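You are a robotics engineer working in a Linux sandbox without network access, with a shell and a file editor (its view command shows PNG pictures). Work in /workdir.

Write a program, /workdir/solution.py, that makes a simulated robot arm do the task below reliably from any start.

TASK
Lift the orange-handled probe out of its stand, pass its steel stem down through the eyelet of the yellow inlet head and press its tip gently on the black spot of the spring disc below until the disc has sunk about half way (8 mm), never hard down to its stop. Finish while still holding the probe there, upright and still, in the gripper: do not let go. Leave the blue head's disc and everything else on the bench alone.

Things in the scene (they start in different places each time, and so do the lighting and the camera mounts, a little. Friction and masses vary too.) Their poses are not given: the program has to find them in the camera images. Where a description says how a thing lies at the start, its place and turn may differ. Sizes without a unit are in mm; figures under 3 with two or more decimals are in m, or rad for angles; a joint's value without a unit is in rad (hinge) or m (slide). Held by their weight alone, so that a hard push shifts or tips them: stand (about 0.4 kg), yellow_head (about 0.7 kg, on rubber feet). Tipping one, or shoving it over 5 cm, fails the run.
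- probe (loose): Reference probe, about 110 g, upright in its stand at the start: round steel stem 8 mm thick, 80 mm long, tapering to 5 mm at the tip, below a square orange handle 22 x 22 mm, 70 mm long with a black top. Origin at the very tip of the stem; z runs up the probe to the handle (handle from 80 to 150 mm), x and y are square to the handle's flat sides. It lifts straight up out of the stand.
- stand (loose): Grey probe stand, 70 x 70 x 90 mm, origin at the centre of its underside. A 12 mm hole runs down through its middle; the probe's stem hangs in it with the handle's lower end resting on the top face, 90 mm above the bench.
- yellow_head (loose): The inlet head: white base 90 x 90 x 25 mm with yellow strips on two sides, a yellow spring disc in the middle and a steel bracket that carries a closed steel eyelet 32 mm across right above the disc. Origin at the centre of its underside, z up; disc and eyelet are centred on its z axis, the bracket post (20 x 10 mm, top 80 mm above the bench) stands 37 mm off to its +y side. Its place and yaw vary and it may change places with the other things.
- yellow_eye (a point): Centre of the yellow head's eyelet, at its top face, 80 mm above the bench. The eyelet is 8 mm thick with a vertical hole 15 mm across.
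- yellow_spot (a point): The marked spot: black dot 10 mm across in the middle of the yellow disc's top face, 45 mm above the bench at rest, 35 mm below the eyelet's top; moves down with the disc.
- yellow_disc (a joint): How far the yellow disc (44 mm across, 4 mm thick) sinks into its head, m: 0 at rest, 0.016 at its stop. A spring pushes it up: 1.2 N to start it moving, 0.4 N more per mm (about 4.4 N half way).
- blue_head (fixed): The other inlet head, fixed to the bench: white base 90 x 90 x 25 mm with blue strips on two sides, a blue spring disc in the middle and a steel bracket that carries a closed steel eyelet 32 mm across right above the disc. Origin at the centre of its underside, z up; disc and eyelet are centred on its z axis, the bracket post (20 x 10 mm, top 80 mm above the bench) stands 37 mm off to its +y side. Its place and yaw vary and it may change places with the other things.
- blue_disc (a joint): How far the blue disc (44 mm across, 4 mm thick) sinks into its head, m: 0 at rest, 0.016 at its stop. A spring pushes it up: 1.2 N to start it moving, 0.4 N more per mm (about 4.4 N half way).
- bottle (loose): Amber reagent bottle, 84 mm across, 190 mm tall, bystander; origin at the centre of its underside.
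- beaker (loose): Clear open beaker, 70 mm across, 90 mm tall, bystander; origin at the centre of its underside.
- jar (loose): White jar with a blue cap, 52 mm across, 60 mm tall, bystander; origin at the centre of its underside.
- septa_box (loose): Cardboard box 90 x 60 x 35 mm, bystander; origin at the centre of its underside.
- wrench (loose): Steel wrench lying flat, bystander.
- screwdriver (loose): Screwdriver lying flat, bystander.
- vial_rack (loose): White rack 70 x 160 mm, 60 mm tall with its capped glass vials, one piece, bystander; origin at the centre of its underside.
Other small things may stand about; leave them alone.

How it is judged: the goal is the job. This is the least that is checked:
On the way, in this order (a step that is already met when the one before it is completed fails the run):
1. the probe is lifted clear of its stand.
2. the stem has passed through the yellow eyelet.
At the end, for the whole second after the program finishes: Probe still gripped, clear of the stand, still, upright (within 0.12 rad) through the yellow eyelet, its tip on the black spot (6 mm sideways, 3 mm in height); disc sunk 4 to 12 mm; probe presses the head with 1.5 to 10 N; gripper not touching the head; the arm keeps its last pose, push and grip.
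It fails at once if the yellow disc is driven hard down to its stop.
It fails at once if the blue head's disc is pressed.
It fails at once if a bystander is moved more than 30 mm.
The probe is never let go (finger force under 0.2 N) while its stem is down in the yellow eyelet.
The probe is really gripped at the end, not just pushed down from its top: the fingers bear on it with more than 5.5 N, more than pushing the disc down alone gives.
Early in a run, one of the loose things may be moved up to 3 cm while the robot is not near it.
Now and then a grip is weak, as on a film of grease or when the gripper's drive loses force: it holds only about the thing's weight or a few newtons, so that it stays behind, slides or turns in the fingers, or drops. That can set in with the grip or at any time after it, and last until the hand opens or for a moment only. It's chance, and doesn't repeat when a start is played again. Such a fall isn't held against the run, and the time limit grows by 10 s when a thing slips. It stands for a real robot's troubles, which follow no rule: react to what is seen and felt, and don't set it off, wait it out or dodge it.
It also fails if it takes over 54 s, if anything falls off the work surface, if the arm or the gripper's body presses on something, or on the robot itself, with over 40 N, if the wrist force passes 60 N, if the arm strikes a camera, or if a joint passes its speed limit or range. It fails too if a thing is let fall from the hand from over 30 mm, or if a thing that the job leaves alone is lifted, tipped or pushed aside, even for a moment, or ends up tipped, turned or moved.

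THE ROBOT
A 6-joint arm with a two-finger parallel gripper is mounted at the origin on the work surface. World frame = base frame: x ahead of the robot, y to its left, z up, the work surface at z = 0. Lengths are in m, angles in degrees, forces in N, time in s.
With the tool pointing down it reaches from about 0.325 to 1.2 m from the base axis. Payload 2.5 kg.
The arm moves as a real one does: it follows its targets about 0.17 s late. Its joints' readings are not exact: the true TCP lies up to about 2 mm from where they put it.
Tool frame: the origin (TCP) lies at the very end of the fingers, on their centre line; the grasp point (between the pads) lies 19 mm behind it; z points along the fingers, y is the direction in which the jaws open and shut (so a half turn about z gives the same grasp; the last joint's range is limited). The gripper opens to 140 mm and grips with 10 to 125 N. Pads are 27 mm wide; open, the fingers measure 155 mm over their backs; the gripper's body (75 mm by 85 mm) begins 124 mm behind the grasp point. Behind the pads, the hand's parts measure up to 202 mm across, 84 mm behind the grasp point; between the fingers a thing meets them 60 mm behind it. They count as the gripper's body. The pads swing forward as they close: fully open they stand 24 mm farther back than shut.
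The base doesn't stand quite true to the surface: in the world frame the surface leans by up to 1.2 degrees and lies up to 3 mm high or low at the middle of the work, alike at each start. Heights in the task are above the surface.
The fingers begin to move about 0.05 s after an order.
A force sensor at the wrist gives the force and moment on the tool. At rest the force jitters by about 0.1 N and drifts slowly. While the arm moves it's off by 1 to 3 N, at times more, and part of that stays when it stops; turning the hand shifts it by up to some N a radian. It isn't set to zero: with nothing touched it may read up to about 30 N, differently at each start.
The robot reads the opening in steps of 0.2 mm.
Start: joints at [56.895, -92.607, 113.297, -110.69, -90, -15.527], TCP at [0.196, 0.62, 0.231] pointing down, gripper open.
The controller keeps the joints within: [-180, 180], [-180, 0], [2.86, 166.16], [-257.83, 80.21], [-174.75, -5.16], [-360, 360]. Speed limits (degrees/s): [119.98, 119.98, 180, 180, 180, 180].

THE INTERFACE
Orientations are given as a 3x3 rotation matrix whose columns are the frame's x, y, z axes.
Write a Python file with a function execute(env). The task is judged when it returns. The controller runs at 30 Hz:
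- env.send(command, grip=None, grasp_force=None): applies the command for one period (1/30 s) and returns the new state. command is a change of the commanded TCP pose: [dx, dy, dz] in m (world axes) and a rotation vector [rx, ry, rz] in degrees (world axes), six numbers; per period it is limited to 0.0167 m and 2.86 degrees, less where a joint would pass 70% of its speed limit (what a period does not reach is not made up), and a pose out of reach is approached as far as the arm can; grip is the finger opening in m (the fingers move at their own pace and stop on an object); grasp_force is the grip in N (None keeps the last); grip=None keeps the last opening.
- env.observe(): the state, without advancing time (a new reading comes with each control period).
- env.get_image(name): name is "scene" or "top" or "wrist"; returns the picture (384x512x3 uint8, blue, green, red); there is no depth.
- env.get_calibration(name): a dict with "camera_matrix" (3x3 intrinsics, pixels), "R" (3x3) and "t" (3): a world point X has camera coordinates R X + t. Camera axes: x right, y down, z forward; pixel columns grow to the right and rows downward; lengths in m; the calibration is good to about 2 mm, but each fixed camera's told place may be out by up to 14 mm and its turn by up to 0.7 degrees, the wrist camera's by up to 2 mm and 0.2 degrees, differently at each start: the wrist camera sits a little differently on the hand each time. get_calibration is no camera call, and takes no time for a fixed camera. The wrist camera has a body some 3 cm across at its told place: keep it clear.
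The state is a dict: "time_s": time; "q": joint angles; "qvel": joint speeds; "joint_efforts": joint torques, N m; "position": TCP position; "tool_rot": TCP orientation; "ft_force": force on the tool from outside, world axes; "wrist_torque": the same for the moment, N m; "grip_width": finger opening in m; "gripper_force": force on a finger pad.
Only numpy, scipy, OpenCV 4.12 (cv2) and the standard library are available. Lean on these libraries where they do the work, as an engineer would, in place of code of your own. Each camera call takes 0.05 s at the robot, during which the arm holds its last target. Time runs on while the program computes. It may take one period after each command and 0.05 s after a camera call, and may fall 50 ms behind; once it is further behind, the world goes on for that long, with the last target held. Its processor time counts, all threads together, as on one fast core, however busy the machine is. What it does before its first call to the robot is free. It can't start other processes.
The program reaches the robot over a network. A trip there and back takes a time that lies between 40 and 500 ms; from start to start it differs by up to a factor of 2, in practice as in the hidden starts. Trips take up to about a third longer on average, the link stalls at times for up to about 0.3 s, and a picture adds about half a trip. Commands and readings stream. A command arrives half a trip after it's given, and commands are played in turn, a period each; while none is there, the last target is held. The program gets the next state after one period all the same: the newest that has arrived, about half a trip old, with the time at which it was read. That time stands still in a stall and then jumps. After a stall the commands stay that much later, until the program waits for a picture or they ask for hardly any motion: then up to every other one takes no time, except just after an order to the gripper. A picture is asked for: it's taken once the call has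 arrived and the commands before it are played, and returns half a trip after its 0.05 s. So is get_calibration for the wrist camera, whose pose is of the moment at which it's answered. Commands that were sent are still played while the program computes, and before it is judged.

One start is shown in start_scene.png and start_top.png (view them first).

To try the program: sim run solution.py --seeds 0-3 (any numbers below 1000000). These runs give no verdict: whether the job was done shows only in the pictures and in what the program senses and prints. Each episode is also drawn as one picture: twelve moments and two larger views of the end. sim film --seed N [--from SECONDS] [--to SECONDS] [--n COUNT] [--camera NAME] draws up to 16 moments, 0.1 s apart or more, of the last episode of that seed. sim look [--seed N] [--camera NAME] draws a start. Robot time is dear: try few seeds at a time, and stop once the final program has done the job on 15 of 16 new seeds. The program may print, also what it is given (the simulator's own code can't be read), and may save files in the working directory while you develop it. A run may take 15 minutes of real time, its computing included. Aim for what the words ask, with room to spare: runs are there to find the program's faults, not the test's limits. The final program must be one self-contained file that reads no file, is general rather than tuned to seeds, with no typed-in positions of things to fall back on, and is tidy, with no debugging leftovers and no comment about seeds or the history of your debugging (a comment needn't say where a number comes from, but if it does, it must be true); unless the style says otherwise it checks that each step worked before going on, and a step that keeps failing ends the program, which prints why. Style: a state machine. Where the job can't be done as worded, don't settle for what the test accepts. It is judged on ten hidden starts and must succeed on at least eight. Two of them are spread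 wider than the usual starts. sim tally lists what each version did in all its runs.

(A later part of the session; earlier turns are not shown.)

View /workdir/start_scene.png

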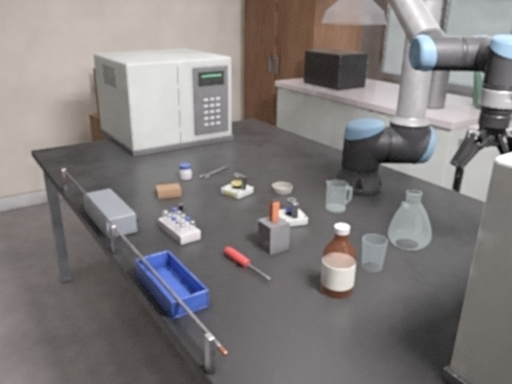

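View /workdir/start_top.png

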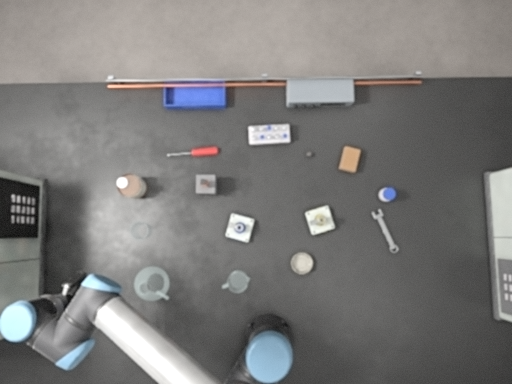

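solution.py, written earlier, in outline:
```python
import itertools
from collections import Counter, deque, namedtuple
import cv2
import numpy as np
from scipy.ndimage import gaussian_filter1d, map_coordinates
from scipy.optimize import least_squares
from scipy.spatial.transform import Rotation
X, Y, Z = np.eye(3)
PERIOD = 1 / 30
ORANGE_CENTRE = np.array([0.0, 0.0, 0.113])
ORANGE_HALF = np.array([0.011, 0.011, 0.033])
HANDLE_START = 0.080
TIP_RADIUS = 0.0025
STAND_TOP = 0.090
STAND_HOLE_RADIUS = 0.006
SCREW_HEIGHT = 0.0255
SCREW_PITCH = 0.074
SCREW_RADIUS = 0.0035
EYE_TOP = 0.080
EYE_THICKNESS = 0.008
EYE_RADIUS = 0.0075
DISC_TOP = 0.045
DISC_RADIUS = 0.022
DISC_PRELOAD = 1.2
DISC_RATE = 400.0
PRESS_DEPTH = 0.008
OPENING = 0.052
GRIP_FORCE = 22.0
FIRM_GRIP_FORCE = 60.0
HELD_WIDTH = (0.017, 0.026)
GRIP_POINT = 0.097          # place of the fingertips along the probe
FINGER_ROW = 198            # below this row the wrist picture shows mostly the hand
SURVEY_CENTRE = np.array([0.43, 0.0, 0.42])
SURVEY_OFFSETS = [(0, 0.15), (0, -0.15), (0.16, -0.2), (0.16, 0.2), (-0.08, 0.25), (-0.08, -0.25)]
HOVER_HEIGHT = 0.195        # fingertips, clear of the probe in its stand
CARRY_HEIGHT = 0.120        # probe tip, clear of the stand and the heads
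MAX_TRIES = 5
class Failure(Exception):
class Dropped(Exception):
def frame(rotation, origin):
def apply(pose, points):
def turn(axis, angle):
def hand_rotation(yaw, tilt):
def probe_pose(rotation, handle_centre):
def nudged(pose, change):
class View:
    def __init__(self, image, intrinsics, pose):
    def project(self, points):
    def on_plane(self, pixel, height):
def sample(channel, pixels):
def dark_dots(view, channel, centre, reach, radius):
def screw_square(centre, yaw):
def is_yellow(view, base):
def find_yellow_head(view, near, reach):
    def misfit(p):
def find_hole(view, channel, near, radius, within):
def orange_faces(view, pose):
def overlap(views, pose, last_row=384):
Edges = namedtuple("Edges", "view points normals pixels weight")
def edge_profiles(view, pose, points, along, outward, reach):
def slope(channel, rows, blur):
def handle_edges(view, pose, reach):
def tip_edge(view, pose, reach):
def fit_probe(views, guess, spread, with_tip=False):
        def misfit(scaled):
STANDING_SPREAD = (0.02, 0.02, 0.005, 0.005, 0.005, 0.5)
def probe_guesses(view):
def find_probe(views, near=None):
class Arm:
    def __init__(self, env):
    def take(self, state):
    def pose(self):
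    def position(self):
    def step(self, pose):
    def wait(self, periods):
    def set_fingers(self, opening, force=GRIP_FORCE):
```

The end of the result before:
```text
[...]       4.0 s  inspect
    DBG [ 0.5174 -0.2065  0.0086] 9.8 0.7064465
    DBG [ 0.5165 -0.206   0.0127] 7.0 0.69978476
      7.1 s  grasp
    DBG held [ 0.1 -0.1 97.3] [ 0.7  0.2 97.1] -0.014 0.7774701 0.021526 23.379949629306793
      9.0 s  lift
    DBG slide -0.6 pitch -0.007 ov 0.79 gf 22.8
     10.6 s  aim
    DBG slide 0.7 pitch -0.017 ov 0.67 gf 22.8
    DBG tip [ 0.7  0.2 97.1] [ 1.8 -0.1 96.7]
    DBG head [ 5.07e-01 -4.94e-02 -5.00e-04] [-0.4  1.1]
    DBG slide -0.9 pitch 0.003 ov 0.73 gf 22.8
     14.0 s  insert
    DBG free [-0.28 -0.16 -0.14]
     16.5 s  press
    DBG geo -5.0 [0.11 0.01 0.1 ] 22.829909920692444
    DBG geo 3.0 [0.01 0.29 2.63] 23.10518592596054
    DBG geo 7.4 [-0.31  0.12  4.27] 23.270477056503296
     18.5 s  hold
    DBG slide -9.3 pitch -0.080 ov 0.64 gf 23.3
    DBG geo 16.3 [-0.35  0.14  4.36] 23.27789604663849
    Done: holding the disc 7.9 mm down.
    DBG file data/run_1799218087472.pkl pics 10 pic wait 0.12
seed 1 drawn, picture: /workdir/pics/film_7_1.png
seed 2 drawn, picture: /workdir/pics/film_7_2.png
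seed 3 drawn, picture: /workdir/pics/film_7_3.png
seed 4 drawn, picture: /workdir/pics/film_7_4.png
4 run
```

```bash
cd /workdir; cat > show.py <<'E'
import pickle,sys,cv2,numpy as np
rows=[]
for f in sys.argv[2:]:
    cal,D,L=pickle.load(open(f,'rb'))
    ks=eval(sys.argv[1])
    rows.append(np.hstack([cv2.resize(D[k][0][165:250,215:279],None,fx=4,fy=4,interpolation=cv2.INTER_CUBIC) for k in ks]))
cv2.imwrite('m.png',np.vstack(rows))
E
python3 show.py "[-5,-4,-3,-2,-1]" data/run_1799218087580.pkl data/run_1799218087462.pkl data/run_1799218087651.pkl data/run_1799218087472.pkl
python3 -c "
import pickle,numpy as np
np.set_printoptions(precision=2,suppress=True,linewidth=200)
cal,D,L=pickle.load(open('data/run_1799218087462.pkl','rb'))
for s,c,k in L[-170::3]: print('%.2f'%s['time_s'],s['position']*1000,s['ft_force'],s['wrist_torque']*10,round(s['gripper_force'],1),s['grip_width'])
"
```

View /workdir/m.png

View /workdir/pics/film_7_2.png

```text
17.14 [577.55  96.   170.27] [ -0.77  -2.98 -11.88] [ 2.06 -0.58 -0.17] 22.9 0.021526
17.19 [577.6   96.01 169.33] [ -1.05  -3.4  -11.8 ] [ 2.01 -0.6  -0.19] 22.9 0.021526
17.34 [577.5   96.03 164.65] [ -0.68  -2.51 -12.39] [ 2.   -0.67 -0.1 ] 22.9 0.021526
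17.45 [577.44  96.04 162.37] [ -0.58  -3.04 -12.65] [ 2.05 -0.67 -0.12] 22.9 0.021526
17.55 [577.58  96.03 160.79] [ -0.48  -2.99 -11.76] [ 2.02 -0.65 -0.17] 22.9 0.021526
17.64 [577.58  96.02 158.2 ] [ -0.98  -3.34 -11.72] [ 2.04 -0.65 -0.03] 22.9 0.021526
17.73 [577.51  96.04 155.4 ] [ -0.9   -3.4  -12.66] [ 2.03 -0.62 -0.17] 22.9 0.021526
17.85 [577.5   96.04 152.71] [ -0.84  -2.97 -11.85] [ 1.91 -0.7  -0.17] 22.9 0.021526
17.95 [577.53  96.04 150.32] [ -0.75  -3.19 -12.16] [ 1.95 -0.71 -0.14] 22.9 0.021526
18.05 [577.47  96.03 148.31] [ -0.52  -3.31 -12.11] [ 2.08 -0.73 -0.06] 22.9 0.021526
18.15 [577.49  96.01 147.5 ] [ -0.62  -3.14 -12.35] [ 1.99 -0.68 -0.12] 22.9 0.021526
18.24 [577.5   96.03 147.31] [ -0.47  -2.96 -12.  ] [ 1.97 -0.67 -0.1 ] 22.9 0.021526
18.34 [577.52  96.02 147.18] [ -0.51  -3.05 -12.1 ] [ 2.   -0.67 -0.05] 22.9 0.021526
18.45 [577.53  96.02 147.19] [ -0.62  -3.03 -12.01] [ 2.   -0.69 -0.12] 22.9 0.021526
18.55 [577.51  96.04 147.15] [ -0.74  -2.95 -12.06] [ 1.99 -0.74 -0.1 ] 22.9 0.021526
18.65 [577.52  96.01 147.16] [ -0.64  -2.98 -11.98] [ 1.94 -0.66 -0.11] 22.9 0.021526
18.75 [577.53  96.   147.16] [ -0.63  -3.09 -11.94] [ 1.84 -0.7  -0.14] 22.9 0.021526
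18.85 [577.57  96.01 146.68] [ -0.46  -2.94 -11.95] [ 1.9  -0.71 -0.06] 22.9 0.021526
18.95 [577.56  96.   145.34] [ -0.54  -2.77 -12.09] [ 1.92 -0.67 -0.06] 22.9 0.021526
18.97 [577.57  96.03 145.04] [ -0.62  -2.79 -12.19] [ 1.89 -0.67 -0.18] 22.9 0.021526
19.14 [577.53  96.01 141.79] [ -0.66  -3.32 -11.02] [ 1.85 -0.33 -0.17] 23.0 0.021526
19.25 [577.6   96.01 141.  ] [ -0.89  -3.18 -10.28] [ 2.04  0.01 -0.17] 23.0 0.021526
19.35 [577.66  96.01 140.25] [ -0.89  -3.19 -10.2 ] [ 2.04  0.1  -0.09] 23.1 0.021526
19.44 [577.68  95.99 139.7 ] [ -0.64  -3.15 -10.19] [ 1.91 -0.06 -0.15] 23.1 0.021526
19.55 [577.69  95.99 139.42] [-0.77 -3.09 -9.93] [ 1.99 -0.04 -0.2 ] 23.1 0.021526
19.65 [577.67  96.   139.36] [-0.72 -3.08 -9.92] [ 2.02  0.04 -0.05] 23.1 0.021526
19.75 [577.67  96.02 139.35] [-0.86 -3.09 -9.81] [ 2.08  0.09 -0.22] 23.1 0.021526
19.84 [577.68  96.   139.28] [-0.84 -3.18 -9.67] [ 2.22  0.09 -0.22] 23.1 0.021526
19.94 [577.78  96.01 138.59] [-0.72 -2.86 -9.52] [ 2.14  0.03 -0.03] 23.2 0.021526
20.03 [577.79  95.99 137.13] [-0.89 -3.14 -8.52] [ 1.95 -0.11 -0.2 ] 23.2 0.021526
20.14 [577.77  95.98 135.18] [-0.44 -2.98 -8.52] [ 1.72 -0.54 -0.07] 23.5 0.021526
20.23 [577.79  95.98 134.28] [-0.42 -2.85 -8.6 ] [ 1.78 -0.54 -0.15] 24.2 0.021526
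20.34 [577.81  96.01 133.89] [-0.65 -3.34 -8.44] [ 1.93 -0.56 -0.16] 24.5 0.021526
20.44 [577.82  95.97 133.79] [-0.74 -3.11 -8.27] [ 1.8  -0.44 -0.15] 24.5 0.021526
20.54 [577.85  95.99 133.78] [-0.6  -3.13 -8.44] [ 1.85 -0.41 -0.06] 24.5 0.021526
20.65 [577.81  95.99 133.74] [-0.78 -3.14 -8.35] [ 1.9  -0.36 -0.18] 24.5 0.021526
20.74 [577.88  96.   133.44] [-0.64 -2.97 -8.06] [ 2.27 -0.45 -0.17] 24.7 0.021526
20.84 [577.84  95.99 132.58] [-0.78 -3.3  -8.35] [ 1.81 -0.53 -0.08] 25.2 0.021526
20.95 [577.83  95.97 132.19] [-0.61 -3.25 -8.24] [ 1.65 -0.48 -0.2 ] 25.5 0.021526
21.04 [577.84  95.99 132.06] [-0.69 -2.99 -8.15] [ 1.73 -0.49 -0.2 ] 25.6 0.021526
21.14 [577.84  96.   132.03] [-0.7  -3.03 -8.33] [ 1.82 -0.37 -0.11] 25.6 0.021526
21.24 [577.83  95.98 132.  ] [-0.74 -3.03 -8.17] [ 1.85 -0.34 -0.2 ] 25.6 0.021526
21.34 [577.89  95.99 131.67] [-0.65 -2.98 -8.1 ] [ 2.   -0.46 -0.15] 25.8 0.021526
21.45 [577.86  95.97 131.07] [-0.76 -3.23 -8.23] [ 1.76 -0.54 -0.06] 26.2 0.021526
21.54 [577.84  95.98 130.82] [-0.58 -3.08 -8.18] [ 1.72 -0.53 -0.07] 26.3 0.021526
21.64 [577.83  95.97 130.75] [-0.6  -3.12 -8.11] [ 1.78 -0.44 -0.13] 26.3 0.021526
21.75 [577.85  95.99 130.74] [-0.73 -3.15 -8.08] [ 1.71 -0.4  -0.16] 26.3 0.021526
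21.84 [577.87  95.99 130.71] [-0.5  -3.3  -8.07] [ 1.86 -0.41 -0.13] 26.4 0.021526
21.95 [577.89  95.97 130.2 ] [-0.54 -3.39 -8.14] [ 1.81 -0.56 -0.16] 26.8 0.021526
22.05 [577.85  95.98 129.78] [-0.46 -3.42 -7.99] [ 1.76 -0.54 -0.12] 27.0 0.021526
22.14 [577.88  95.95 129.65] [-0.64 -3.23 -8.03] [ 1.76 -0.46 -0.09] 27.1 0.021526
22.24 [577.85  95.98 129.57] [-0.51 -3.27 -8.03] [ 1.66 -0.39 -0.13] 27.1 0.021526
22.35 [577.85  95.98 129.58] [-0.62 -3.23 -8.02] [ 1.74 -0.33 -0.15] 27.1 0.021526
22.43 [577.86  95.97 129.56] [-0.61 -3.29 -7.96] [ 1.64 -0.43 -0.01] 27.1 0.021526
22.55 [577.83  95.99 129.54] [-0.58 -3.3  -8.08] [ 1.72 -0.29 -0.13] 27.1 0.021526
22.80 [577.86  95.98 129.58] [-0.65 -3.33 -7.99] [ 1.8  -0.35 -0.04] 27.1 0.021526
22.90 [577.85  95.99 129.56] [-0.66 -3.23 -7.98] [ 1.74 -0.52 -0.17] 27.1 0.021526
```

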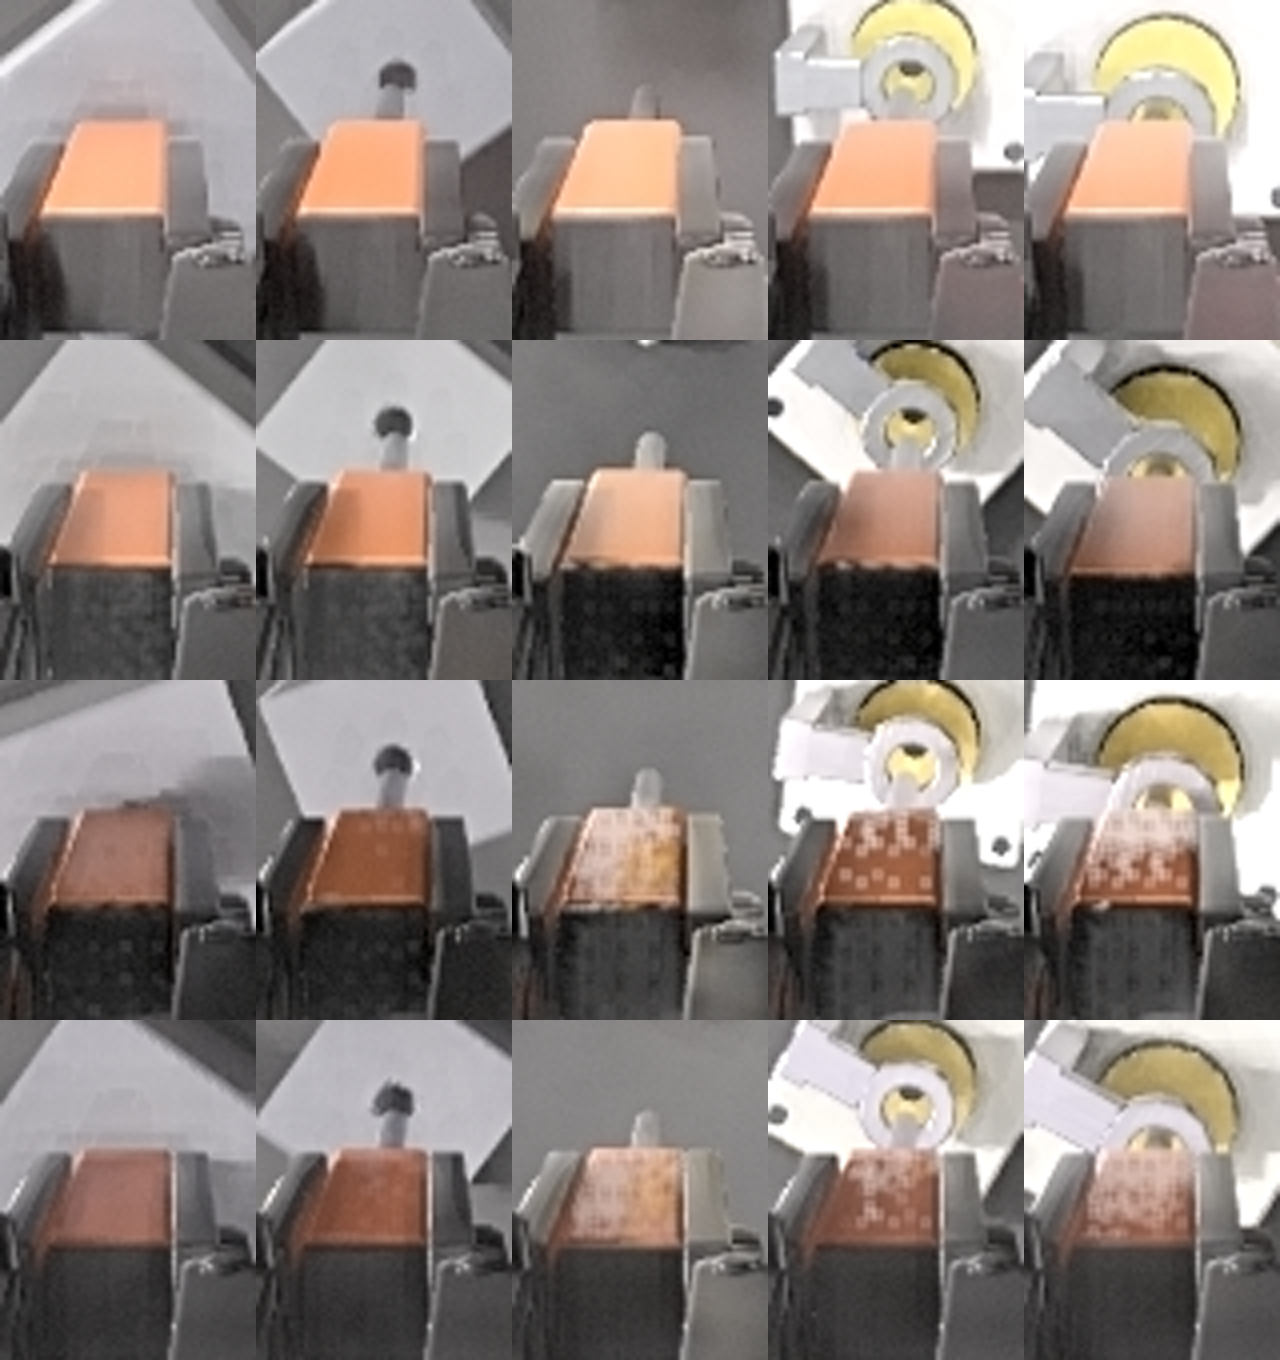

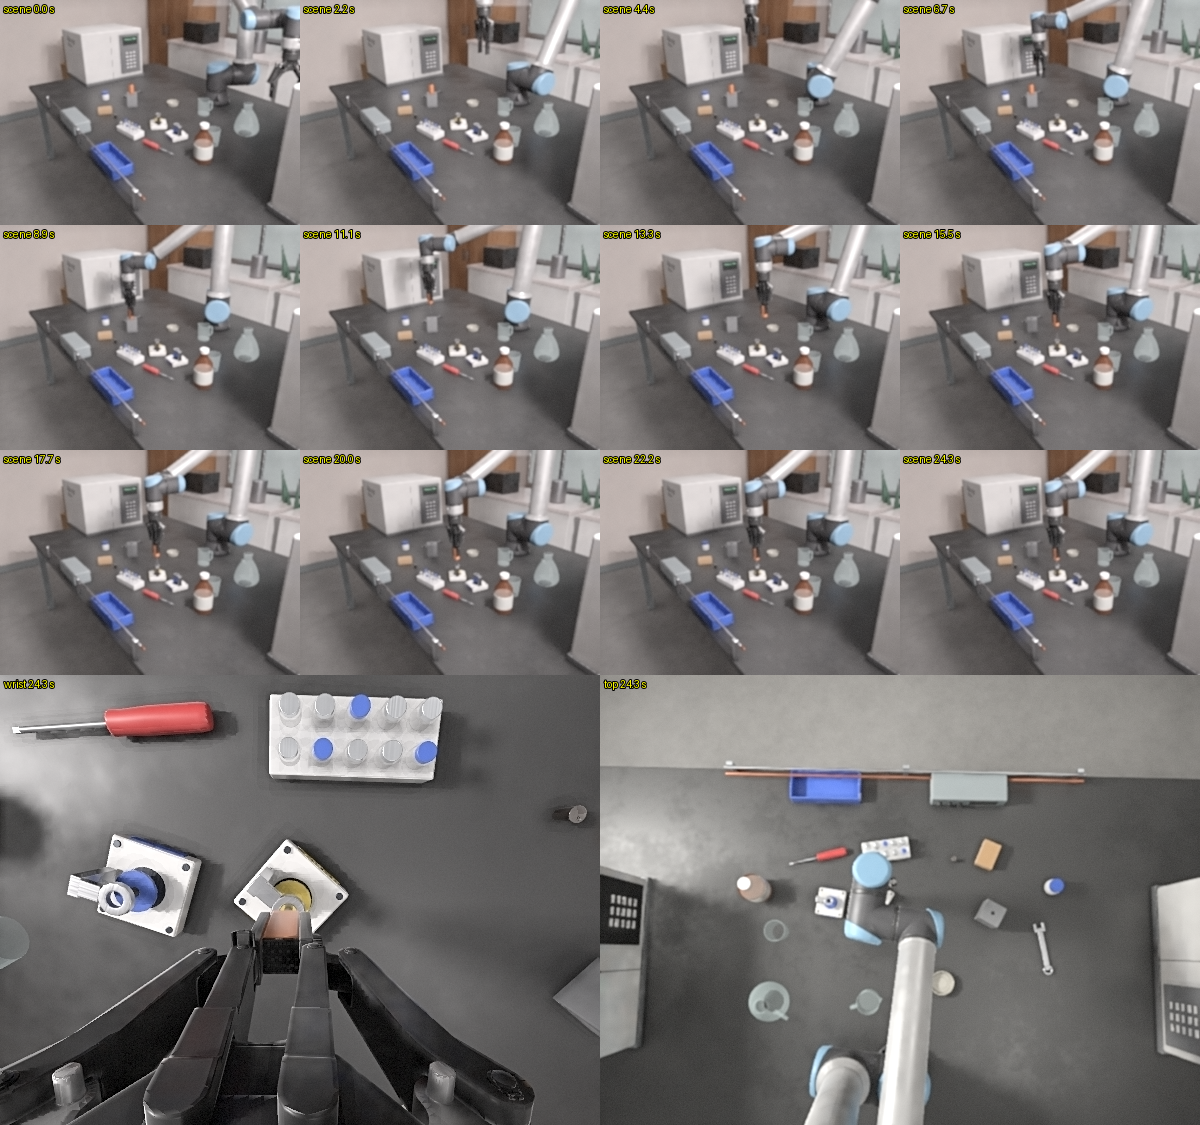

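```bash
cd /workdir; cat > touch.py <<'E'

def _press(self):
    arm=self.arm; p0=arm.position(); out=[]
    for d in (Y,-Y,X,-X):
        d=turn(Z,np.radians(arm.yaw))@d
        z=arm.feel(); arm.move(p0+.001*d); k=.001
        while k<.008:
            k+=.0001; arm.step(frame(arm.target[:3,:3],p0+k*d))
            if -(np.mean(list(arm.forces)[-3:],axis=0)-z)@d>.7: break
        out.append(round((arm.state['position']-p0)@d*1000,1)); arm.move(p0)
    print('DBG touch +y -y +x -x',out,'centre off x %.1f y %.1f'%((out[2]-out[3])/2,(out[0]-out[1])/2))
    return None
Job.press=_press
E
cat solution.py touch.py rec.py > dev.py; sim run dev.py --seeds 5-8 | tee -a log.txt
```

```text
seed 5: ran (27.17 s, 0.05 s of it while the program computed)
  peaks (forces smoothed over 0.04 s; joint_speed as a share of its limit): {'wrist_N': 9.22, 'joint_speed': 0.44}
  printed:
      0.0 s  survey
    DBG [ 0.5022 -0.1289  0.0011] [0.5606 0.2129 0.0071]
      4.5 s  inspect
    DBG [0.5583 0.2109 0.0123] -29.4 0.62287796
    DBG [0.5591 0.2109 0.0096] -25.6 0.6402001
      7.6 s  grasp
    DBG held [-0.3  0.7 97.5] [ 2.4  0.9 97.4] -0.014 0.76483405 0.021526 22.792062163352966
      9.7 s  lift
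    DBG slide -1.0 pitch -0.004 ov 0.77 gf 21.9
     11.2 s  aim
    DBG slide 0.3 pitch -0.014 ov 0.70 gf 21.9
    DBG tip [ 2.4  0.9 97.4] [ 3.9  0.9 97.2]
    DBG head [ 4.748e-01 -1.192e-01  1.000e-04] [-0.9  1.2]
    DBG slide -0.3 pitch 0.013 ov 0.72 gf 21.9
     15.3 s  insert
    DBG free [ 0.12 -0.06 -0.12]
     18.0 s  _press
    DBG touch +y -y +x -x [np.float64(4.2), np.float64(3.6), np.float64(5.0), np.float64(2.6)] centre off x 1.2 y 0.3
    DBG file data/run_1799218271672.pkl pics 9 pic wait 0.15
seed 6: ran (28.87 s, 0.05 s of it while the program computed)
  peaks (forces smoothed over 0.04 s; joint_speed as a share of its limit): {'wrist_N': 7.31, 'joint_speed': 0.56}
  printed:
      0.0 s  survey
    DBG [ 0.5885 -0.3782  0.0073] [0.3984 0.2778 0.0091]
      4.4 s  inspect
    DBG [0.397  0.2794 0.0093] -32.6 0.7092097
    DBG [0.3971 0.2792 0.0093] -32.6 0.67829657
      7.8 s  grasp
    DBG held [-0.1  0.3 97.3] [ 3.   1.9 97.3] -0.02 0.8006116 0.021526 23.081461787223816
      9.8 s  lift
    DBG slide -2.8 pitch 0.002 ov 0.80 gf 22.3
     11.3 s  aim
    DBG slide -2.7 pitch -0.010 ov 0.71 gf 22.3
    DBG tip [ 3.   1.9 97.3] [ 4.2  1.5 97.6]
    DBG head [ 0.6096 -0.3816  0.0091] [-1.2  1.2]
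    DBG slide -0.8 pitch 0.010 ov 0.74 gf 22.3
     17.4 s  insert
    DBG free [ 0.07 -0.1   0.13]
     19.9 s  _press
    DBG touch +y -y +x -x [np.float64(3.0), np.float64(4.7), np.float64(4.5), np.float64(3.2)] centre off x 0.6 y -0.9
    DBG file data/run_1799218272527.pkl pics 9 pic wait 0.13
seed 7: ran (27.56 s)
  peaks (forces smoothed over 0.04 s; joint_speed as a share of its limit): {'wrist_N': 5.4, 'joint_speed': 0.44}
  printed:
      0.0 s  survey
    DBG [ 0.4118  0.1101 -0.0035] [0.6174 0.2308 0.0117]
      4.5 s  inspect
    DBG [0.6181 0.2328 0.0091] 19.0 0.64570016
    DBG [0.6187 0.2305 0.0138] 18.3 0.6854118
      7.5 s  grasp
    DBG held [-0.1  0.1 97.3] [ 1.4 -0.1 97.4] -0.01 0.75843936 0.021526 22.856532731093466
      9.6 s  lift
    DBG slide -1.5 pitch 0.005 ov 0.77 gf 22.4
     11.2 s  aim
    DBG slide -0.3 pitch -0.007 ov 0.73 gf 22.4
    DBG tip [ 1.4 -0.1 97.4] [ 1.9 -0.6 97.4]
    DBG head [ 0.3981  0.1026 -0.0026] [-1.   1.2]
    DBG slide -0.8 pitch 0.010 ov 0.75 gf 22.4
     15.6 s  insert
    DBG free [-0.27  0.12  1.36]
     18.3 s  _press
    DBG touch +y -y +x -x [np.float64(4.6), np.float64(3.1), np.float64(5.2), np.float64(2.6)] centre off x 1.3 y 0.7
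    DBG file data/run_1799218272272.pkl pics 10 pic wait 0.17
seed 8: ran (28.27 s, 0.08 s of it while the program computed)
  peaks (forces smoothed over 0.04 s; joint_speed as a share of its limit): {'wrist_N': 3.93, 'joint_speed': 0.44}
  printed:
      0.0 s  survey
    DBG [ 0.3636  0.2889 -0.0015] [ 0.4701 -0.2197  0.009 ]
      4.3 s  inspect
    DBG [ 0.4707 -0.2192  0.0089] -0.6 0.712618
    DBG [ 0.4701 -0.2183  0.014 ] -2.2 0.6658196
      7.2 s  grasp
    DBG held [ 0.1 -0.1 97.1] [ 1.2  0.3 97.1] -0.019 0.7731133 0.021526 23.3444344997406
      9.2 s  lift
    DBG slide 0.3 pitch 0.001 ov 0.77 gf 22.8
     10.8 s  aim
    DBG slide -1.3 pitch 0.005 ov 0.73 gf 22.8
    DBG tip [ 1.2  0.3 97.1] [ 1.8  0.2 97.2]
    DBG head [ 0.3777  0.294  -0.005 ] [-0.2  1.6]
    DBG slide 2.2 pitch 0.008 ov 0.75 gf 22.8
     16.4 s  insert
    DBG free [ 0.01 -0.04  0.07]
     19.2 s  _press
    DBG touch +y -y +x -x [np.float64(2.4), np.float64(5.3), np.float64(3.9), np.float64(3.5)] centre off x 0.2 y -1.4
    DBG file data/run_1799218272321.pkl pics 8 pic wait 0.17
seed 5 drawn, picture: /workdir/pics/film_11_5.png
seed 6 drawn, picture: /workdir/pics/film_11_6.png
seed 7 drawn, picture: /workdir/pics/film_11_7.png
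seed 8 drawn, picture: /workdir/pics/film_11_8.png
4 run
```

```bash
cd /workdir; python3 -c "
import pickle,numpy as np
np.set_printoptions(precision=2,suppress=True,linewidth=200)
cal,D,L=pickle.load(open('data/run_1799218272272.pkl','rb'))
for s,c,k in L[::2]:
  if 14.8<s['time_s']<20.5: print('%.2f'%s['time_s'],s['position']*1000,s['ft_force'],s['wrist_torque']*10,round(s['gripper_force'],2),s['grip_width'])
print(L[-1][0])
"; sim film --seed 7 --from 15 --to 19 --n 8 --camera wrist
```

```text
14.82 [395.52 102.75 212.74] [ 2.48 -7.44  0.31] [-1.39 -1.46 -0.72] 22.38 0.021526
14.88 [396.21 102.95 210.57] [ 2.26 -7.43  0.44] [-1.62 -1.23 -0.74] 22.38 0.021526
14.94 [396.53 103.04 207.73] [ 2.12 -8.    1.13] [-1.5  -1.24 -0.73] 22.38 0.021526
15.02 [396.7  103.11 203.11] [ 2.27 -8.15 -0.24] [-1.62 -1.09 -0.66] 22.38 0.021526
15.08 [396.68 103.13 198.54] [ 2.66 -8.01  0.3 ] [-1.53 -1.17 -0.76] 22.38 0.021526
15.15 [396.7  103.13 194.32] [ 2.32 -7.36 -0.7 ] [-1.6  -1.08 -0.7 ] 22.38 0.021526
15.22 [396.62 103.16 190.87] [ 2.61 -7.7  -0.81] [-1.61 -1.09 -0.67] 22.38 0.021526
15.22 [396.62 103.16 190.87] [ 2.61 -7.7  -0.81] [-1.61 -1.09 -0.67] 22.38 0.021526
15.36 [396.57 103.18 187.55] [ 2.24 -7.82 -0.44] [-1.59 -1.12 -0.7 ] 22.38 0.021526
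15.60 [396.66 103.16 186.83] [ 1.97 -7.77 -0.35] [-1.64 -1.02 -0.67] 22.38 0.021526
15.67 [396.68 103.17 186.82] [ 2.05 -7.84 -0.36] [-1.61 -1.01 -0.74] 22.38 0.021526
15.73 [396.68 103.14 186.82] [ 2.04 -7.94 -0.37] [-1.64 -1.05 -0.68] 22.38 0.021526
15.80 [396.66 103.15 186.79] [ 2.01 -7.77 -0.41] [-1.69 -1.02 -0.72] 22.38 0.021526
15.88 [396.68 103.16 186.77] [ 2.07 -7.76 -0.34] [-1.52 -1.09 -0.8 ] 22.38 0.021526
15.93 [396.68 103.17 186.76] [ 1.92 -7.81 -0.08] [-1.67 -0.99 -0.73] 22.38 0.021526
16.00 [396.75 103.14 186.23] [ 1.65 -7.43  0.42] [-1.63 -1.1  -0.6 ] 22.38 0.021526
16.07 [396.78 103.15 184.47] [ 1.84 -8.01  0.01] [-1.6  -1.03 -0.66] 22.38 0.021526
16.13 [396.69 103.17 182.66] [ 2.22 -7.61 -0.7 ] [-1.49 -1.15 -0.75] 22.38 0.021526
16.20 [396.62 103.17 181.2 ] [ 2.26 -7.75 -0.92] [-1.58 -1.01 -0.7 ] 22.38 0.021526
16.27 [396.6  103.17 180.39] [ 2.11 -7.53 -0.77] [-1.58 -1.01 -0.77] 22.38 0.021526
16.32 [396.66 103.15 179.92] [ 2.05 -7.92 -0.45] [-1.6  -0.99 -0.83] 22.38 0.021526
16.40 [396.72 103.16 178.99] [ 2.06 -7.98 -0.17] [-1.6  -1.12 -0.63] 22.38 0.021526
16.47 [396.68 103.17 177.98] [ 2.17 -7.95 -0.1 ] [-1.48 -1.07 -0.78] 22.38 0.021526
16.53 [396.67 103.16 177.16] [ 2.33 -7.61 -0.35] [-1.6  -1.02 -0.77] 22.38 0.021526
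16.59 [396.67 103.16 176.48] [ 2.13 -7.84 -0.2 ] [-1.58 -1.1  -0.7 ] 22.38 0.021526
16.67 [396.68 103.16 175.52] [ 2.28 -7.58 -0.18] [-1.63 -1.1  -0.66] 22.38 0.021526
16.73 [396.68 103.13 174.76] [ 2.34 -7.63 -0.3 ] [-1.58 -1.16 -0.73] 22.38 0.021526
16.79 [396.68 103.15 173.93] [ 2.3  -7.85 -0.36] [-1.6  -1.09 -0.74] 22.38 0.021526
16.88 [396.7  103.17 172.85] [ 2.23 -8.12 -0.42] [-1.58 -1.16 -0.76] 22.38 0.021526
16.93 [396.65 103.17 172.08] [ 2.08 -7.67 -0.35] [-1.63 -0.98 -0.8 ] 22.38 0.021526
17.00 [396.64 103.16 171.24] [ 2.08 -7.99 -0.3 ] [-1.6 -1.1 -0.7] 22.38 0.021526
17.07 [396.69 103.15 170.42] [ 2.19 -7.74 -0.49] [-1.57 -1.13 -0.67] 22.38 0.021526
17.13 [396.67 103.15 169.52] [ 2.11 -7.59 -0.23] [-1.54 -1.13 -0.72] 22.38 0.021526
17.20 [396.69 103.15 168.62] [ 2.31 -7.79  0.27] [-1.6  -0.97 -0.73] 22.38 0.021526
17.27 [396.72 103.15 167.17] [ 2.29 -8.05 -0.12] [-1.65 -1.15 -0.76] 22.38 0.021526
17.33 [396.77 103.12 165.17] [ 2.17 -7.79 -0.13] [-1.6  -0.87 -0.67] 22.38 0.021526
17.41 [396.69 103.17 162.47] [ 2.03 -7.85 -0.21] [-1.68 -1.18 -0.76] 22.38 0.021526
17.47 [396.67 103.15 160.57] [ 2.09 -8.33 -0.89] [-1.58 -1.04 -0.79] 22.38 0.021526
17.53 [396.68 103.17 158.51] [ 1.96 -7.44 -0.62] [-1.6  -1.08 -0.67] 22.38 0.021526
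17.60 [396.7  103.15 156.32] [ 2.02 -8.03 -0.35] [-1.58 -1.1  -0.7 ] 22.38 0.021526
17.68 [396.7  103.15 153.77] [ 2.33 -8.16 -0.32] [-1.73 -1.07 -0.74] 22.38 0.021526
17.73 [396.66 103.15 151.85] [ 2.31 -7.81 -0.4 ] [-1.66 -1.05 -0.82] 22.38 0.021526
17.80 [396.69 103.14 149.76] [ 2.32 -7.56 -0.4 ] [-1.62 -1.04 -0.7 ] 22.38 0.021526
17.87 [396.66 103.17 147.65] [ 2.1  -7.78 -1.25] [-1.61 -1.09 -0.72] 22.38 0.021526
17.94 [396.6  103.18 146.02] [ 2.35 -7.44 -0.51] [-1.59 -0.96 -0.74] 22.38 0.021526
18.00 [396.64 103.16 145.43] [ 2.21 -7.74  1.  ] [-1.54 -0.42 -0.73] 22.49 0.021526
18.07 [396.65 103.16 145.07] [ 1.91 -7.69  0.99] [-1.47  0.15 -0.73] 22.52 0.021526
18.13 [396.71 103.14 145.  ] [ 1.69 -7.77  0.85] [-1.43  0.39 -0.8 ] 22.53 0.021526
18.20 [396.73 103.15 144.95] [ 1.84 -7.75  1.06] [-1.48  0.4  -0.72] 22.54 0.021526
18.27 [396.74 103.14 144.92] [ 1.74 -7.84  1.12] [-1.41  0.42 -0.72] 22.54 0.021526
18.33 [396.72 103.15 144.89] [ 1.7  -7.74  1.07] [-1.61  0.31 -0.78] 22.54 0.021526
18.41 [396.72 103.14 144.86] [ 1.79 -7.74  1.04] [-1.5   0.38 -0.66] 22.54 0.021526
18.47 [396.69 103.15 144.84] [ 1.72 -7.78  1.11] [-1.48  0.43 -0.76] 22.54 0.021526
18.52 [396.74 103.14 144.89] [ 1.77 -7.72  1.05] [-1.56  0.46 -0.79] 22.54 0.021526
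18.60 [396.76 103.13 144.91] [ 1.76 -7.76  1.08] [-1.42  0.44 -0.7 ] 22.54 0.021526
18.66 [396.71 103.16 144.87] [ 1.75 -7.95  0.99] [-2.01  0.35 -0.74] 22.55 0.021526
18.74 [396.66 103.43 144.88] [ 1.98 -8.12  0.88] [-3.01 -0.84 -0.67] 22.5 0.021526
18.79 [396.56 103.69 144.9 ] [ 2.2  -7.99  0.95] [-2.98 -1.23 -0.74] 22.48 0.021526
18.87 [396.47 104.01 144.91] [ 2.41 -7.97  1.15] [-2.85 -1.31 -0.79] 22.48 0.021526
18.94 [396.38 104.29 144.9 ] [ 2.06 -8.08  1.09] [-2.84 -1.41 -0.61] 22.48 0.021526
19.00 [396.35 104.49 144.92] [ 2.21 -8.2   0.75] [-2.9  -1.35 -0.7 ] 22.48 0.021526
19.07 [396.29 104.67 144.93] [ 2.3  -8.13  0.78] [-2.95 -1.41 -0.69] 22.48 0.021526
19.13 [396.18 104.88 144.89] [ 2.51 -8.22  0.68] [-2.87 -1.4  -0.82] 22.48 0.021526
19.20 [396.12 105.07 144.89] [ 2.41 -8.13  0.65] [-2.93 -1.48 -0.7 ] 22.48 0.021526
19.27 [396.06 105.26 144.9 ] [ 2.2  -8.17  0.9 ] [-2.94 -1.42 -0.74] 22.48 0.021526
19.34 [396.01 105.45 144.91] [ 2.33 -7.99  0.84] [-2.96 -1.35 -0.69] 22.48 0.021526
19.39 [395.97 105.62 144.93] [ 2.34 -8.1   0.74] [-2.91 -1.39 -0.73] 22.48 0.021526
19.47 [395.89 105.83 144.92] [ 2.17 -8.1   0.74] [-2.9  -1.43 -0.68] 22.48 0.021526
19.53 [395.81 106.03 144.9 ] [ 2.18 -7.9   0.72] [-2.91 -1.41 -0.83] 22.48 0.021526
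19.61 [395.77 106.25 144.92] [ 2.25 -7.98  0.73] [-2.95 -1.3  -0.66] 22.48 0.021526
19.67 [395.67 106.4  144.9 ] [ 2.16 -8.04  0.64] [-2.81 -1.36 -0.72] 22.48 0.021526
19.73 [395.64 106.59 144.92] [ 2.3  -8.03  0.7 ] [-2.93 -1.45 -0.75] 22.48 0.021526
19.80 [395.58 106.79 144.91] [ 2.08 -8.14  0.7 ] [-2.85 -1.48 -0.78] 22.48 0.021526
19.88 [395.5  107.   144.91] [ 2.37 -7.85  0.74] [-2.88 -1.4  -0.74] 22.48 0.021526
19.93 [395.41 107.17 144.88] [ 2.19 -7.98  0.77] [-2.87 -1.34 -0.78] 22.48 0.021526
20.00 [395.39 107.35 144.92] [ 2.15 -8.21  0.8 ] [-3.74 -1.32 -0.77] 22.44 0.021526
20.07 [395.32 107.48 144.92] [ 2.28 -8.84  0.73] [-6.54 -1.29 -0.71] 22.42 0.021526
20.12 [395.28 107.63 144.93] [ 2.1 -9.4  0.8] [-9.18 -1.3  -0.52] 22.39 0.021526
20.20 [395.23 107.77 144.94] [ 2.24 -9.92  0.76] [-12.24  -1.57  -0.68] 22.37 0.021526
20.27 [395.25 107.61 144.93] [ 2.17 -8.8   0.87] [-8.27 -1.35 -0.66] 22.41 0.021526
20.33 [395.59 106.68 144.92] [ 1.73 -7.04  1.09] [ 0.21 -0.31 -0.81] 22.5 0.021526
20.40 [396.06 105.22 144.88] [ 2.04 -7.29  0.72] [-0.4  -0.52 -0.78] 22.5 0.021526
20.47 [396.43 104.2  144.89] [ 1.97 -7.52  0.92] [-0.29 -0.6  -0.77] 22.5 0.021526
{'time_s': 26.1667, 'q': array([ -10.39, -116.33,  139.37, -112.34,  -90.39,  -28.72]), 'qvel': array([-0.22, -0.45,  0.1 ,  0.22,  0.04, -0.18]), 'joint_efforts': array([  0.41,  -1.26, -42.95,  -3.47,  -0.73,   0.01]), 'position': array([0.39, 0.1 , 0.15]), 'tool_rot': array([[ 0.95,  0.31, -0.01],
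       [ 0.31, -0.95, -0.  ],
       [-0.01, -0.  , -1.  ]]), 'ft_force': array([ 4.17, -6.6 ,  0.21]), 'wrist_torque': array([ 0.41, -1.01, -0.08]), 'gripper_force': 22.12392173241824, 'grip_width': 0.021526}
picture: /workdir/pics/part_0_7.png
```

```bash
cd /workdir; cat > off.py <<'E'
import pickle,glob,time
import solution as S
from solution import *
np.set_printoptions(precision=4,suppress=True,linewidth=200)
def load(f):
    (c,s0),D,L=pickle.load(open(f,'rb')); hp=lambda s:frame(s['tool_rot'],s['position'])
    cam=np.linalg.inv(frame(c['R'],c['t'])@hp(s0)); V=[]
    for im,s,t in D:
        v=View(im,c['camera_matrix'],hp(s)@cam); v.hand=hp(s); v.s=s; v.raw=im
        if V and np.linalg.norm(V[-1].eye-v.eye)<.001 and abs(V[-1].s['grip_width']-s['grip_width'])<.002: V.pop()
        V.append(v)
    return V,L
files=sorted(glob.glob('data/run_*.pkl'))
E
cat > t6.py <<'E'
from off import *
R=[load(f)[0] for f in files]
H=np.array([find_yellow_head(V[6],V[6].on_plane((256,135),0),.12) for V in R])
A=np.c_[H[:,:2],np.ones(len(H))]; pl=np.linalg.lstsq(A,H[:,2],rcond=None)[0]; print(pl,(A@pl-H[:,2])*1000)
P=[find_probe(V[2:4]) for V in R]
for half,top,bot in ((.011,.146,.08),(.011,.148,.08),(.011,.150,.08),(.0107,.148,.08),(.0113,.148,.08),(.0107,.146,.08),(.011,.148,.082)):
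    S.ORANGE_HALF[:]=half,half,(top-bot)/2; S.ORANGE_CENTRE[2]=(top+bot)/2
    out=[];rs=[]
    for V,p in zip(R,P):
        q=fit_probe(V[2:4],p,(.02,.02,.02,.005,.005,.5)); out.append(q[2,3]-.01-pl@[*q[:2,3],1])
        rs+=[np.abs(np.sum((e.view.project(apply(q,e.points))-e.pixels)*e.normals,axis=1)) for e in (handle_edges(v,q,3) for v in V[2:4])]
    out=np.array(out)*1000; print(half,top,bot,out.round(1),out.mean().round(1),out.std().round(1),np.mean(np.minimum(np.concatenate(rs),1)))
I=[]
for V,p in zip(R,P):
    col=[]
    for v in V[2:4]:
        c=v.project(apply(p,ORANGE_CENTRE)).astype(int); col.append(cv2.resize(v.raw[c[1]-32:c[1]+32,c[0]-32:c[0]+32],None,fx=3,fy=3,interpolation=cv2.INTER_CUBIC))
    I.append(np.vstack(col))
cv2.imwrite('m.png',np.hstack(I))
E
python3 t6.py
```

View /workdir/m.png

```text
Traceback (most recent call last):
  File "/workdir/t6.py", line 3, in <module>
    H=np.array([find_yellow_head(V[6],V[6].on_plane((256,135),0),.12) for V in R])
ValueError: setting an array element with a sequence. The requested array has an inhomogeneous shape after 1 dimensions. The detected shape was (8,) + inhomogeneous part.
```

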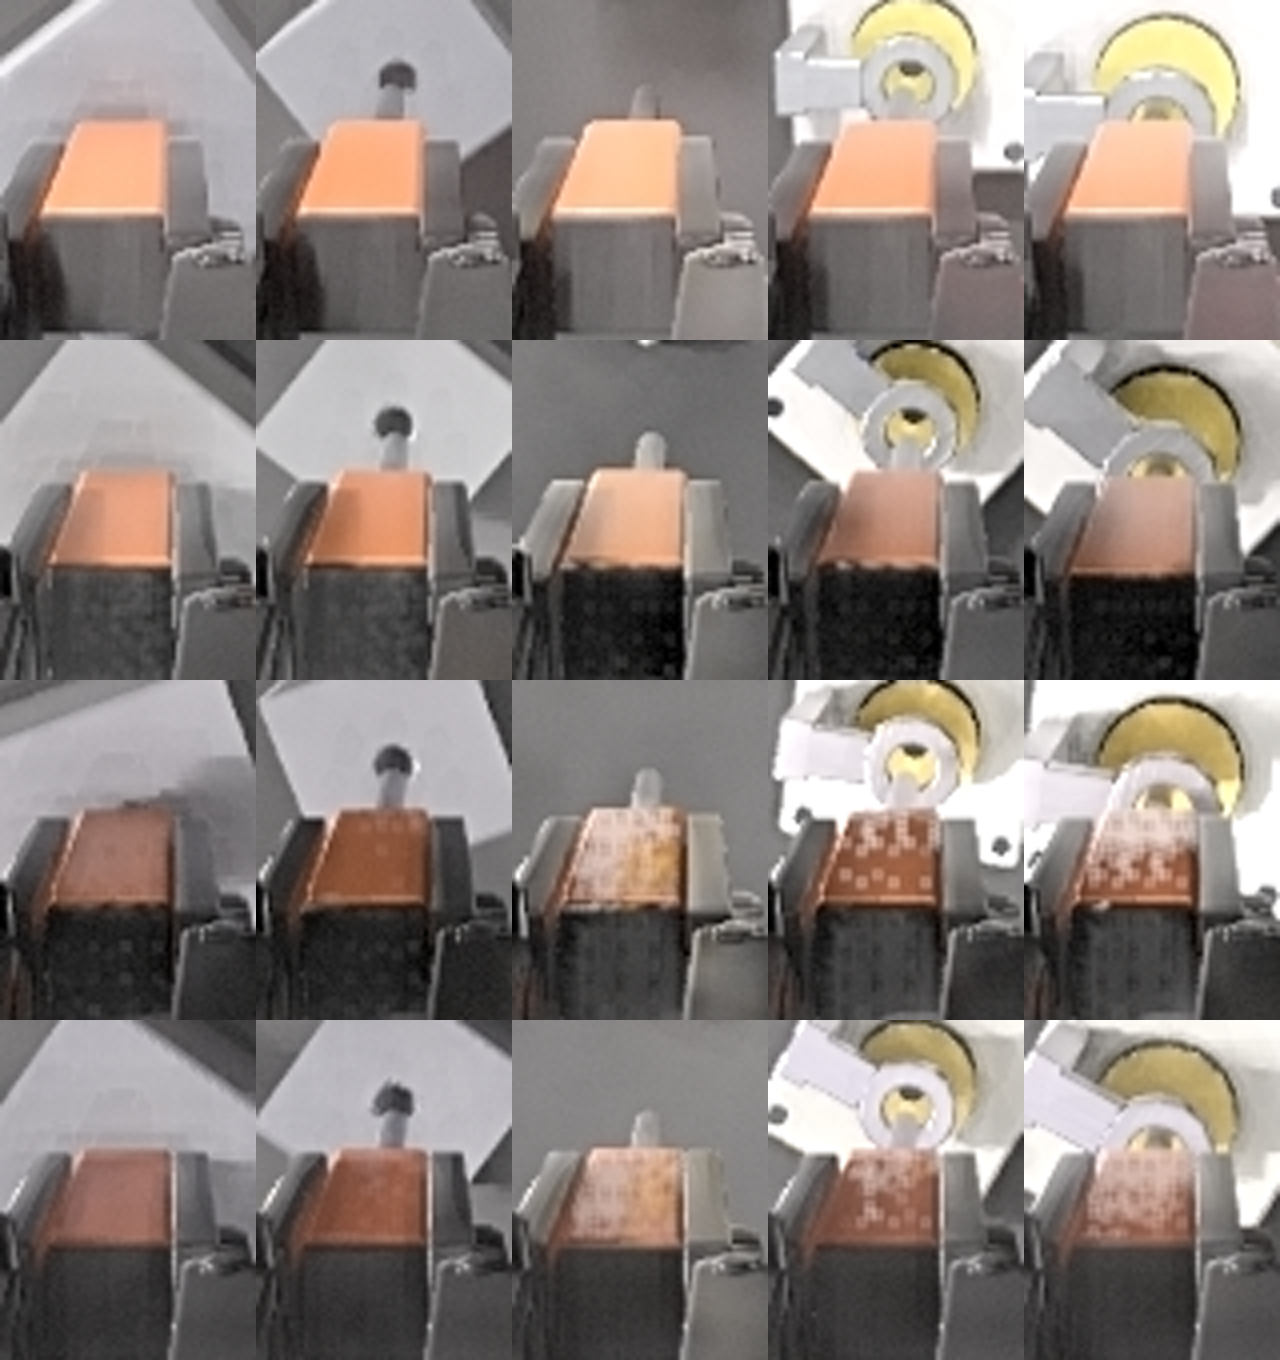

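```bash
cd /workdir; python3 -c "
from off import *
for f in files:
    V,L=load(f); print(f,[(round(v.s['time_s'],1),round(v.hand[2,3],3)) for v in V])
    print([find_yellow_head(v,v.on_plane((256,135),0),.12) for v in V[6:7]])
"; sed -i 's/V\[6\].on_plane((256,135),0),.12) for V in R/V[6].on_plane((256,135),0),.12) for V in R/' t6.py
```

```text
data/run_1799218087462.pkl [(2.4, np.float64(0.42)), (4.1, np.float64(0.42)), (6.1, np.float64(0.215)), (7.4, np.float64(0.195)), (9.3, np.float64(0.113)), (10.9, np.float64(0.223)), (13.6, np.float64(0.217)), (15.4, np.float64(0.189)), (22.7, np.float64(0.13))]
[array([ 0.5771,  0.0939, -0.0003])]
data/run_1799218087472.pkl [(2.3, np.float64(0.42)), (4.0, np.float64(0.42)), (5.8, np.float64(0.215)), (7.1, np.float64(0.195)), (9.0, np.float64(0.11)), (10.6, np.float64(0.22)), (12.2, np.float64(0.217)), (14.0, np.float64(0.188)), (18.9, np.float64(0.134))]
[array([ 0.507 , -0.0494, -0.0005])]
data/run_1799218087580.pkl [(2.3, np.float64(0.42)), (4.0, np.float64(0.42)), (5.6, np.float64(0.215)), (6.8, np.float64(0.195)), (8.8, np.float64(0.109)), (10.3, np.float64(0.219)), (12.3, np.float64(0.215)), (14.1, np.float64(0.187)), (19.0, np.float64(0.133))]
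[array([ 0.6133,  0.3011, -0.0033])]
data/run_1799218087651.pkl [(2.3, np.float64(0.42)), (4.0, np.float64(0.42)), (5.6, np.float64(0.215)), (6.9, np.float64(0.195)), (8.8, np.float64(0.109)), (10.4, np.float64(0.219)), (13.4, np.float64(0.214)), (15.4, np.float64(0.185)), (20.3, np.float64(0.13))]
[array([ 0.495 ,  0.3121, -0.0035])]
data/run_1799218271672.pkl [(2.4, np.float64(0.42)), (2.8, np.float64(0.42)), (4.5, np.float64(0.42)), (6.4, np.float64(0.215)), (7.6, np.float64(0.195)), (9.7, np.float64(0.107)), (11.2, np.float64(0.217)), (13.7, np.float64(0.218)), (15.3, np.float64(0.189))]
[None]
data/run_1799218272272.pkl [(2.8, np.float64(0.42)), (4.5, np.float64(0.42)), (6.2, np.float64(0.215)), (7.5, np.float64(0.195)), (9.6, np.float64(0.111)), (11.2, np.float64(0.221)), (13.9, np.float64(0.214)), (15.6, np.float64(0.187))]
[array([ 0.3981,  0.1026, -0.0023])]
data/run_1799218272321.pkl [(2.6, np.float64(0.42)), (4.3, np.float64(0.42)), (5.9, np.float64(0.215)), (7.2, np.float64(0.195)), (9.2, np.float64(0.111)), (10.8, np.float64(0.221)), (14.5, np.float64(0.215)), (16.4, np.float64(0.184))]
[array([ 0.3778,  0.2939, -0.0049])]
data/run_1799218272527.pkl [(2.4, np.float64(0.42)), (2.7, np.float64(0.42)), (4.4, np.float64(0.42)), (6.6, np.float64(0.215)), (7.8, np.float64(0.195)), (9.8, np.float64(0.107)), (11.3, np.float64(0.216)), (15.7, np.float64(0.225)), (17.4, np.float64(0.199))]
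[None]
```

```bash
cd /workdir; sed -i 's/v.eye)<.001/v.eye)<.003/' off.py; python3 t6.py
```

View /workdir/m.png

```text
[ 0.0132 -0.0144 -0.0064] [ 0.0811  1.423   0.5708 -0.8688  1.5602 -0.3151 -0.8219 -1.6291]
0.011 0.146 0.08 [2.6 0.  4.1 1.6 0.6 6.4 2.1 4.4] 2.7 2.0 0.5477582846003903
0.011 0.148 0.08 [ 1.6 -1.5  1.7  0.5 -0.8  4.7  1.   2.7] 1.2 1.8 0.5129411764705876
0.011 0.15 0.08 [ 0.7 -2.6  2.  -0.8 -1.8  3.  -0.2  0.9] 0.1 1.8 0.5038759689922481
0.0107 0.148 0.08 [ 0.6 -1.6  1.1 -1.  -0.5  3.5 -0.7  1.1] 0.3 1.5 0.486424474187381
0.0113 0.148 0.08 [ 2.6  0.3  5.9  1.8 -0.7  6.1  2.6  4.2] 2.9 2.3 0.524557956777997
0.0107 0.146 0.08 [ 1.7 -0.3  2.4  0.2  0.6  4.9  0.4  2.9] 1.6 1.6 0.5148288973384028
0.011 0.148 0.082 [ 0.6 -1.9  1.6 -0.4 -0.9  4.4  0.2  2.5] 0.8 1.9 0.5372549019607845
```

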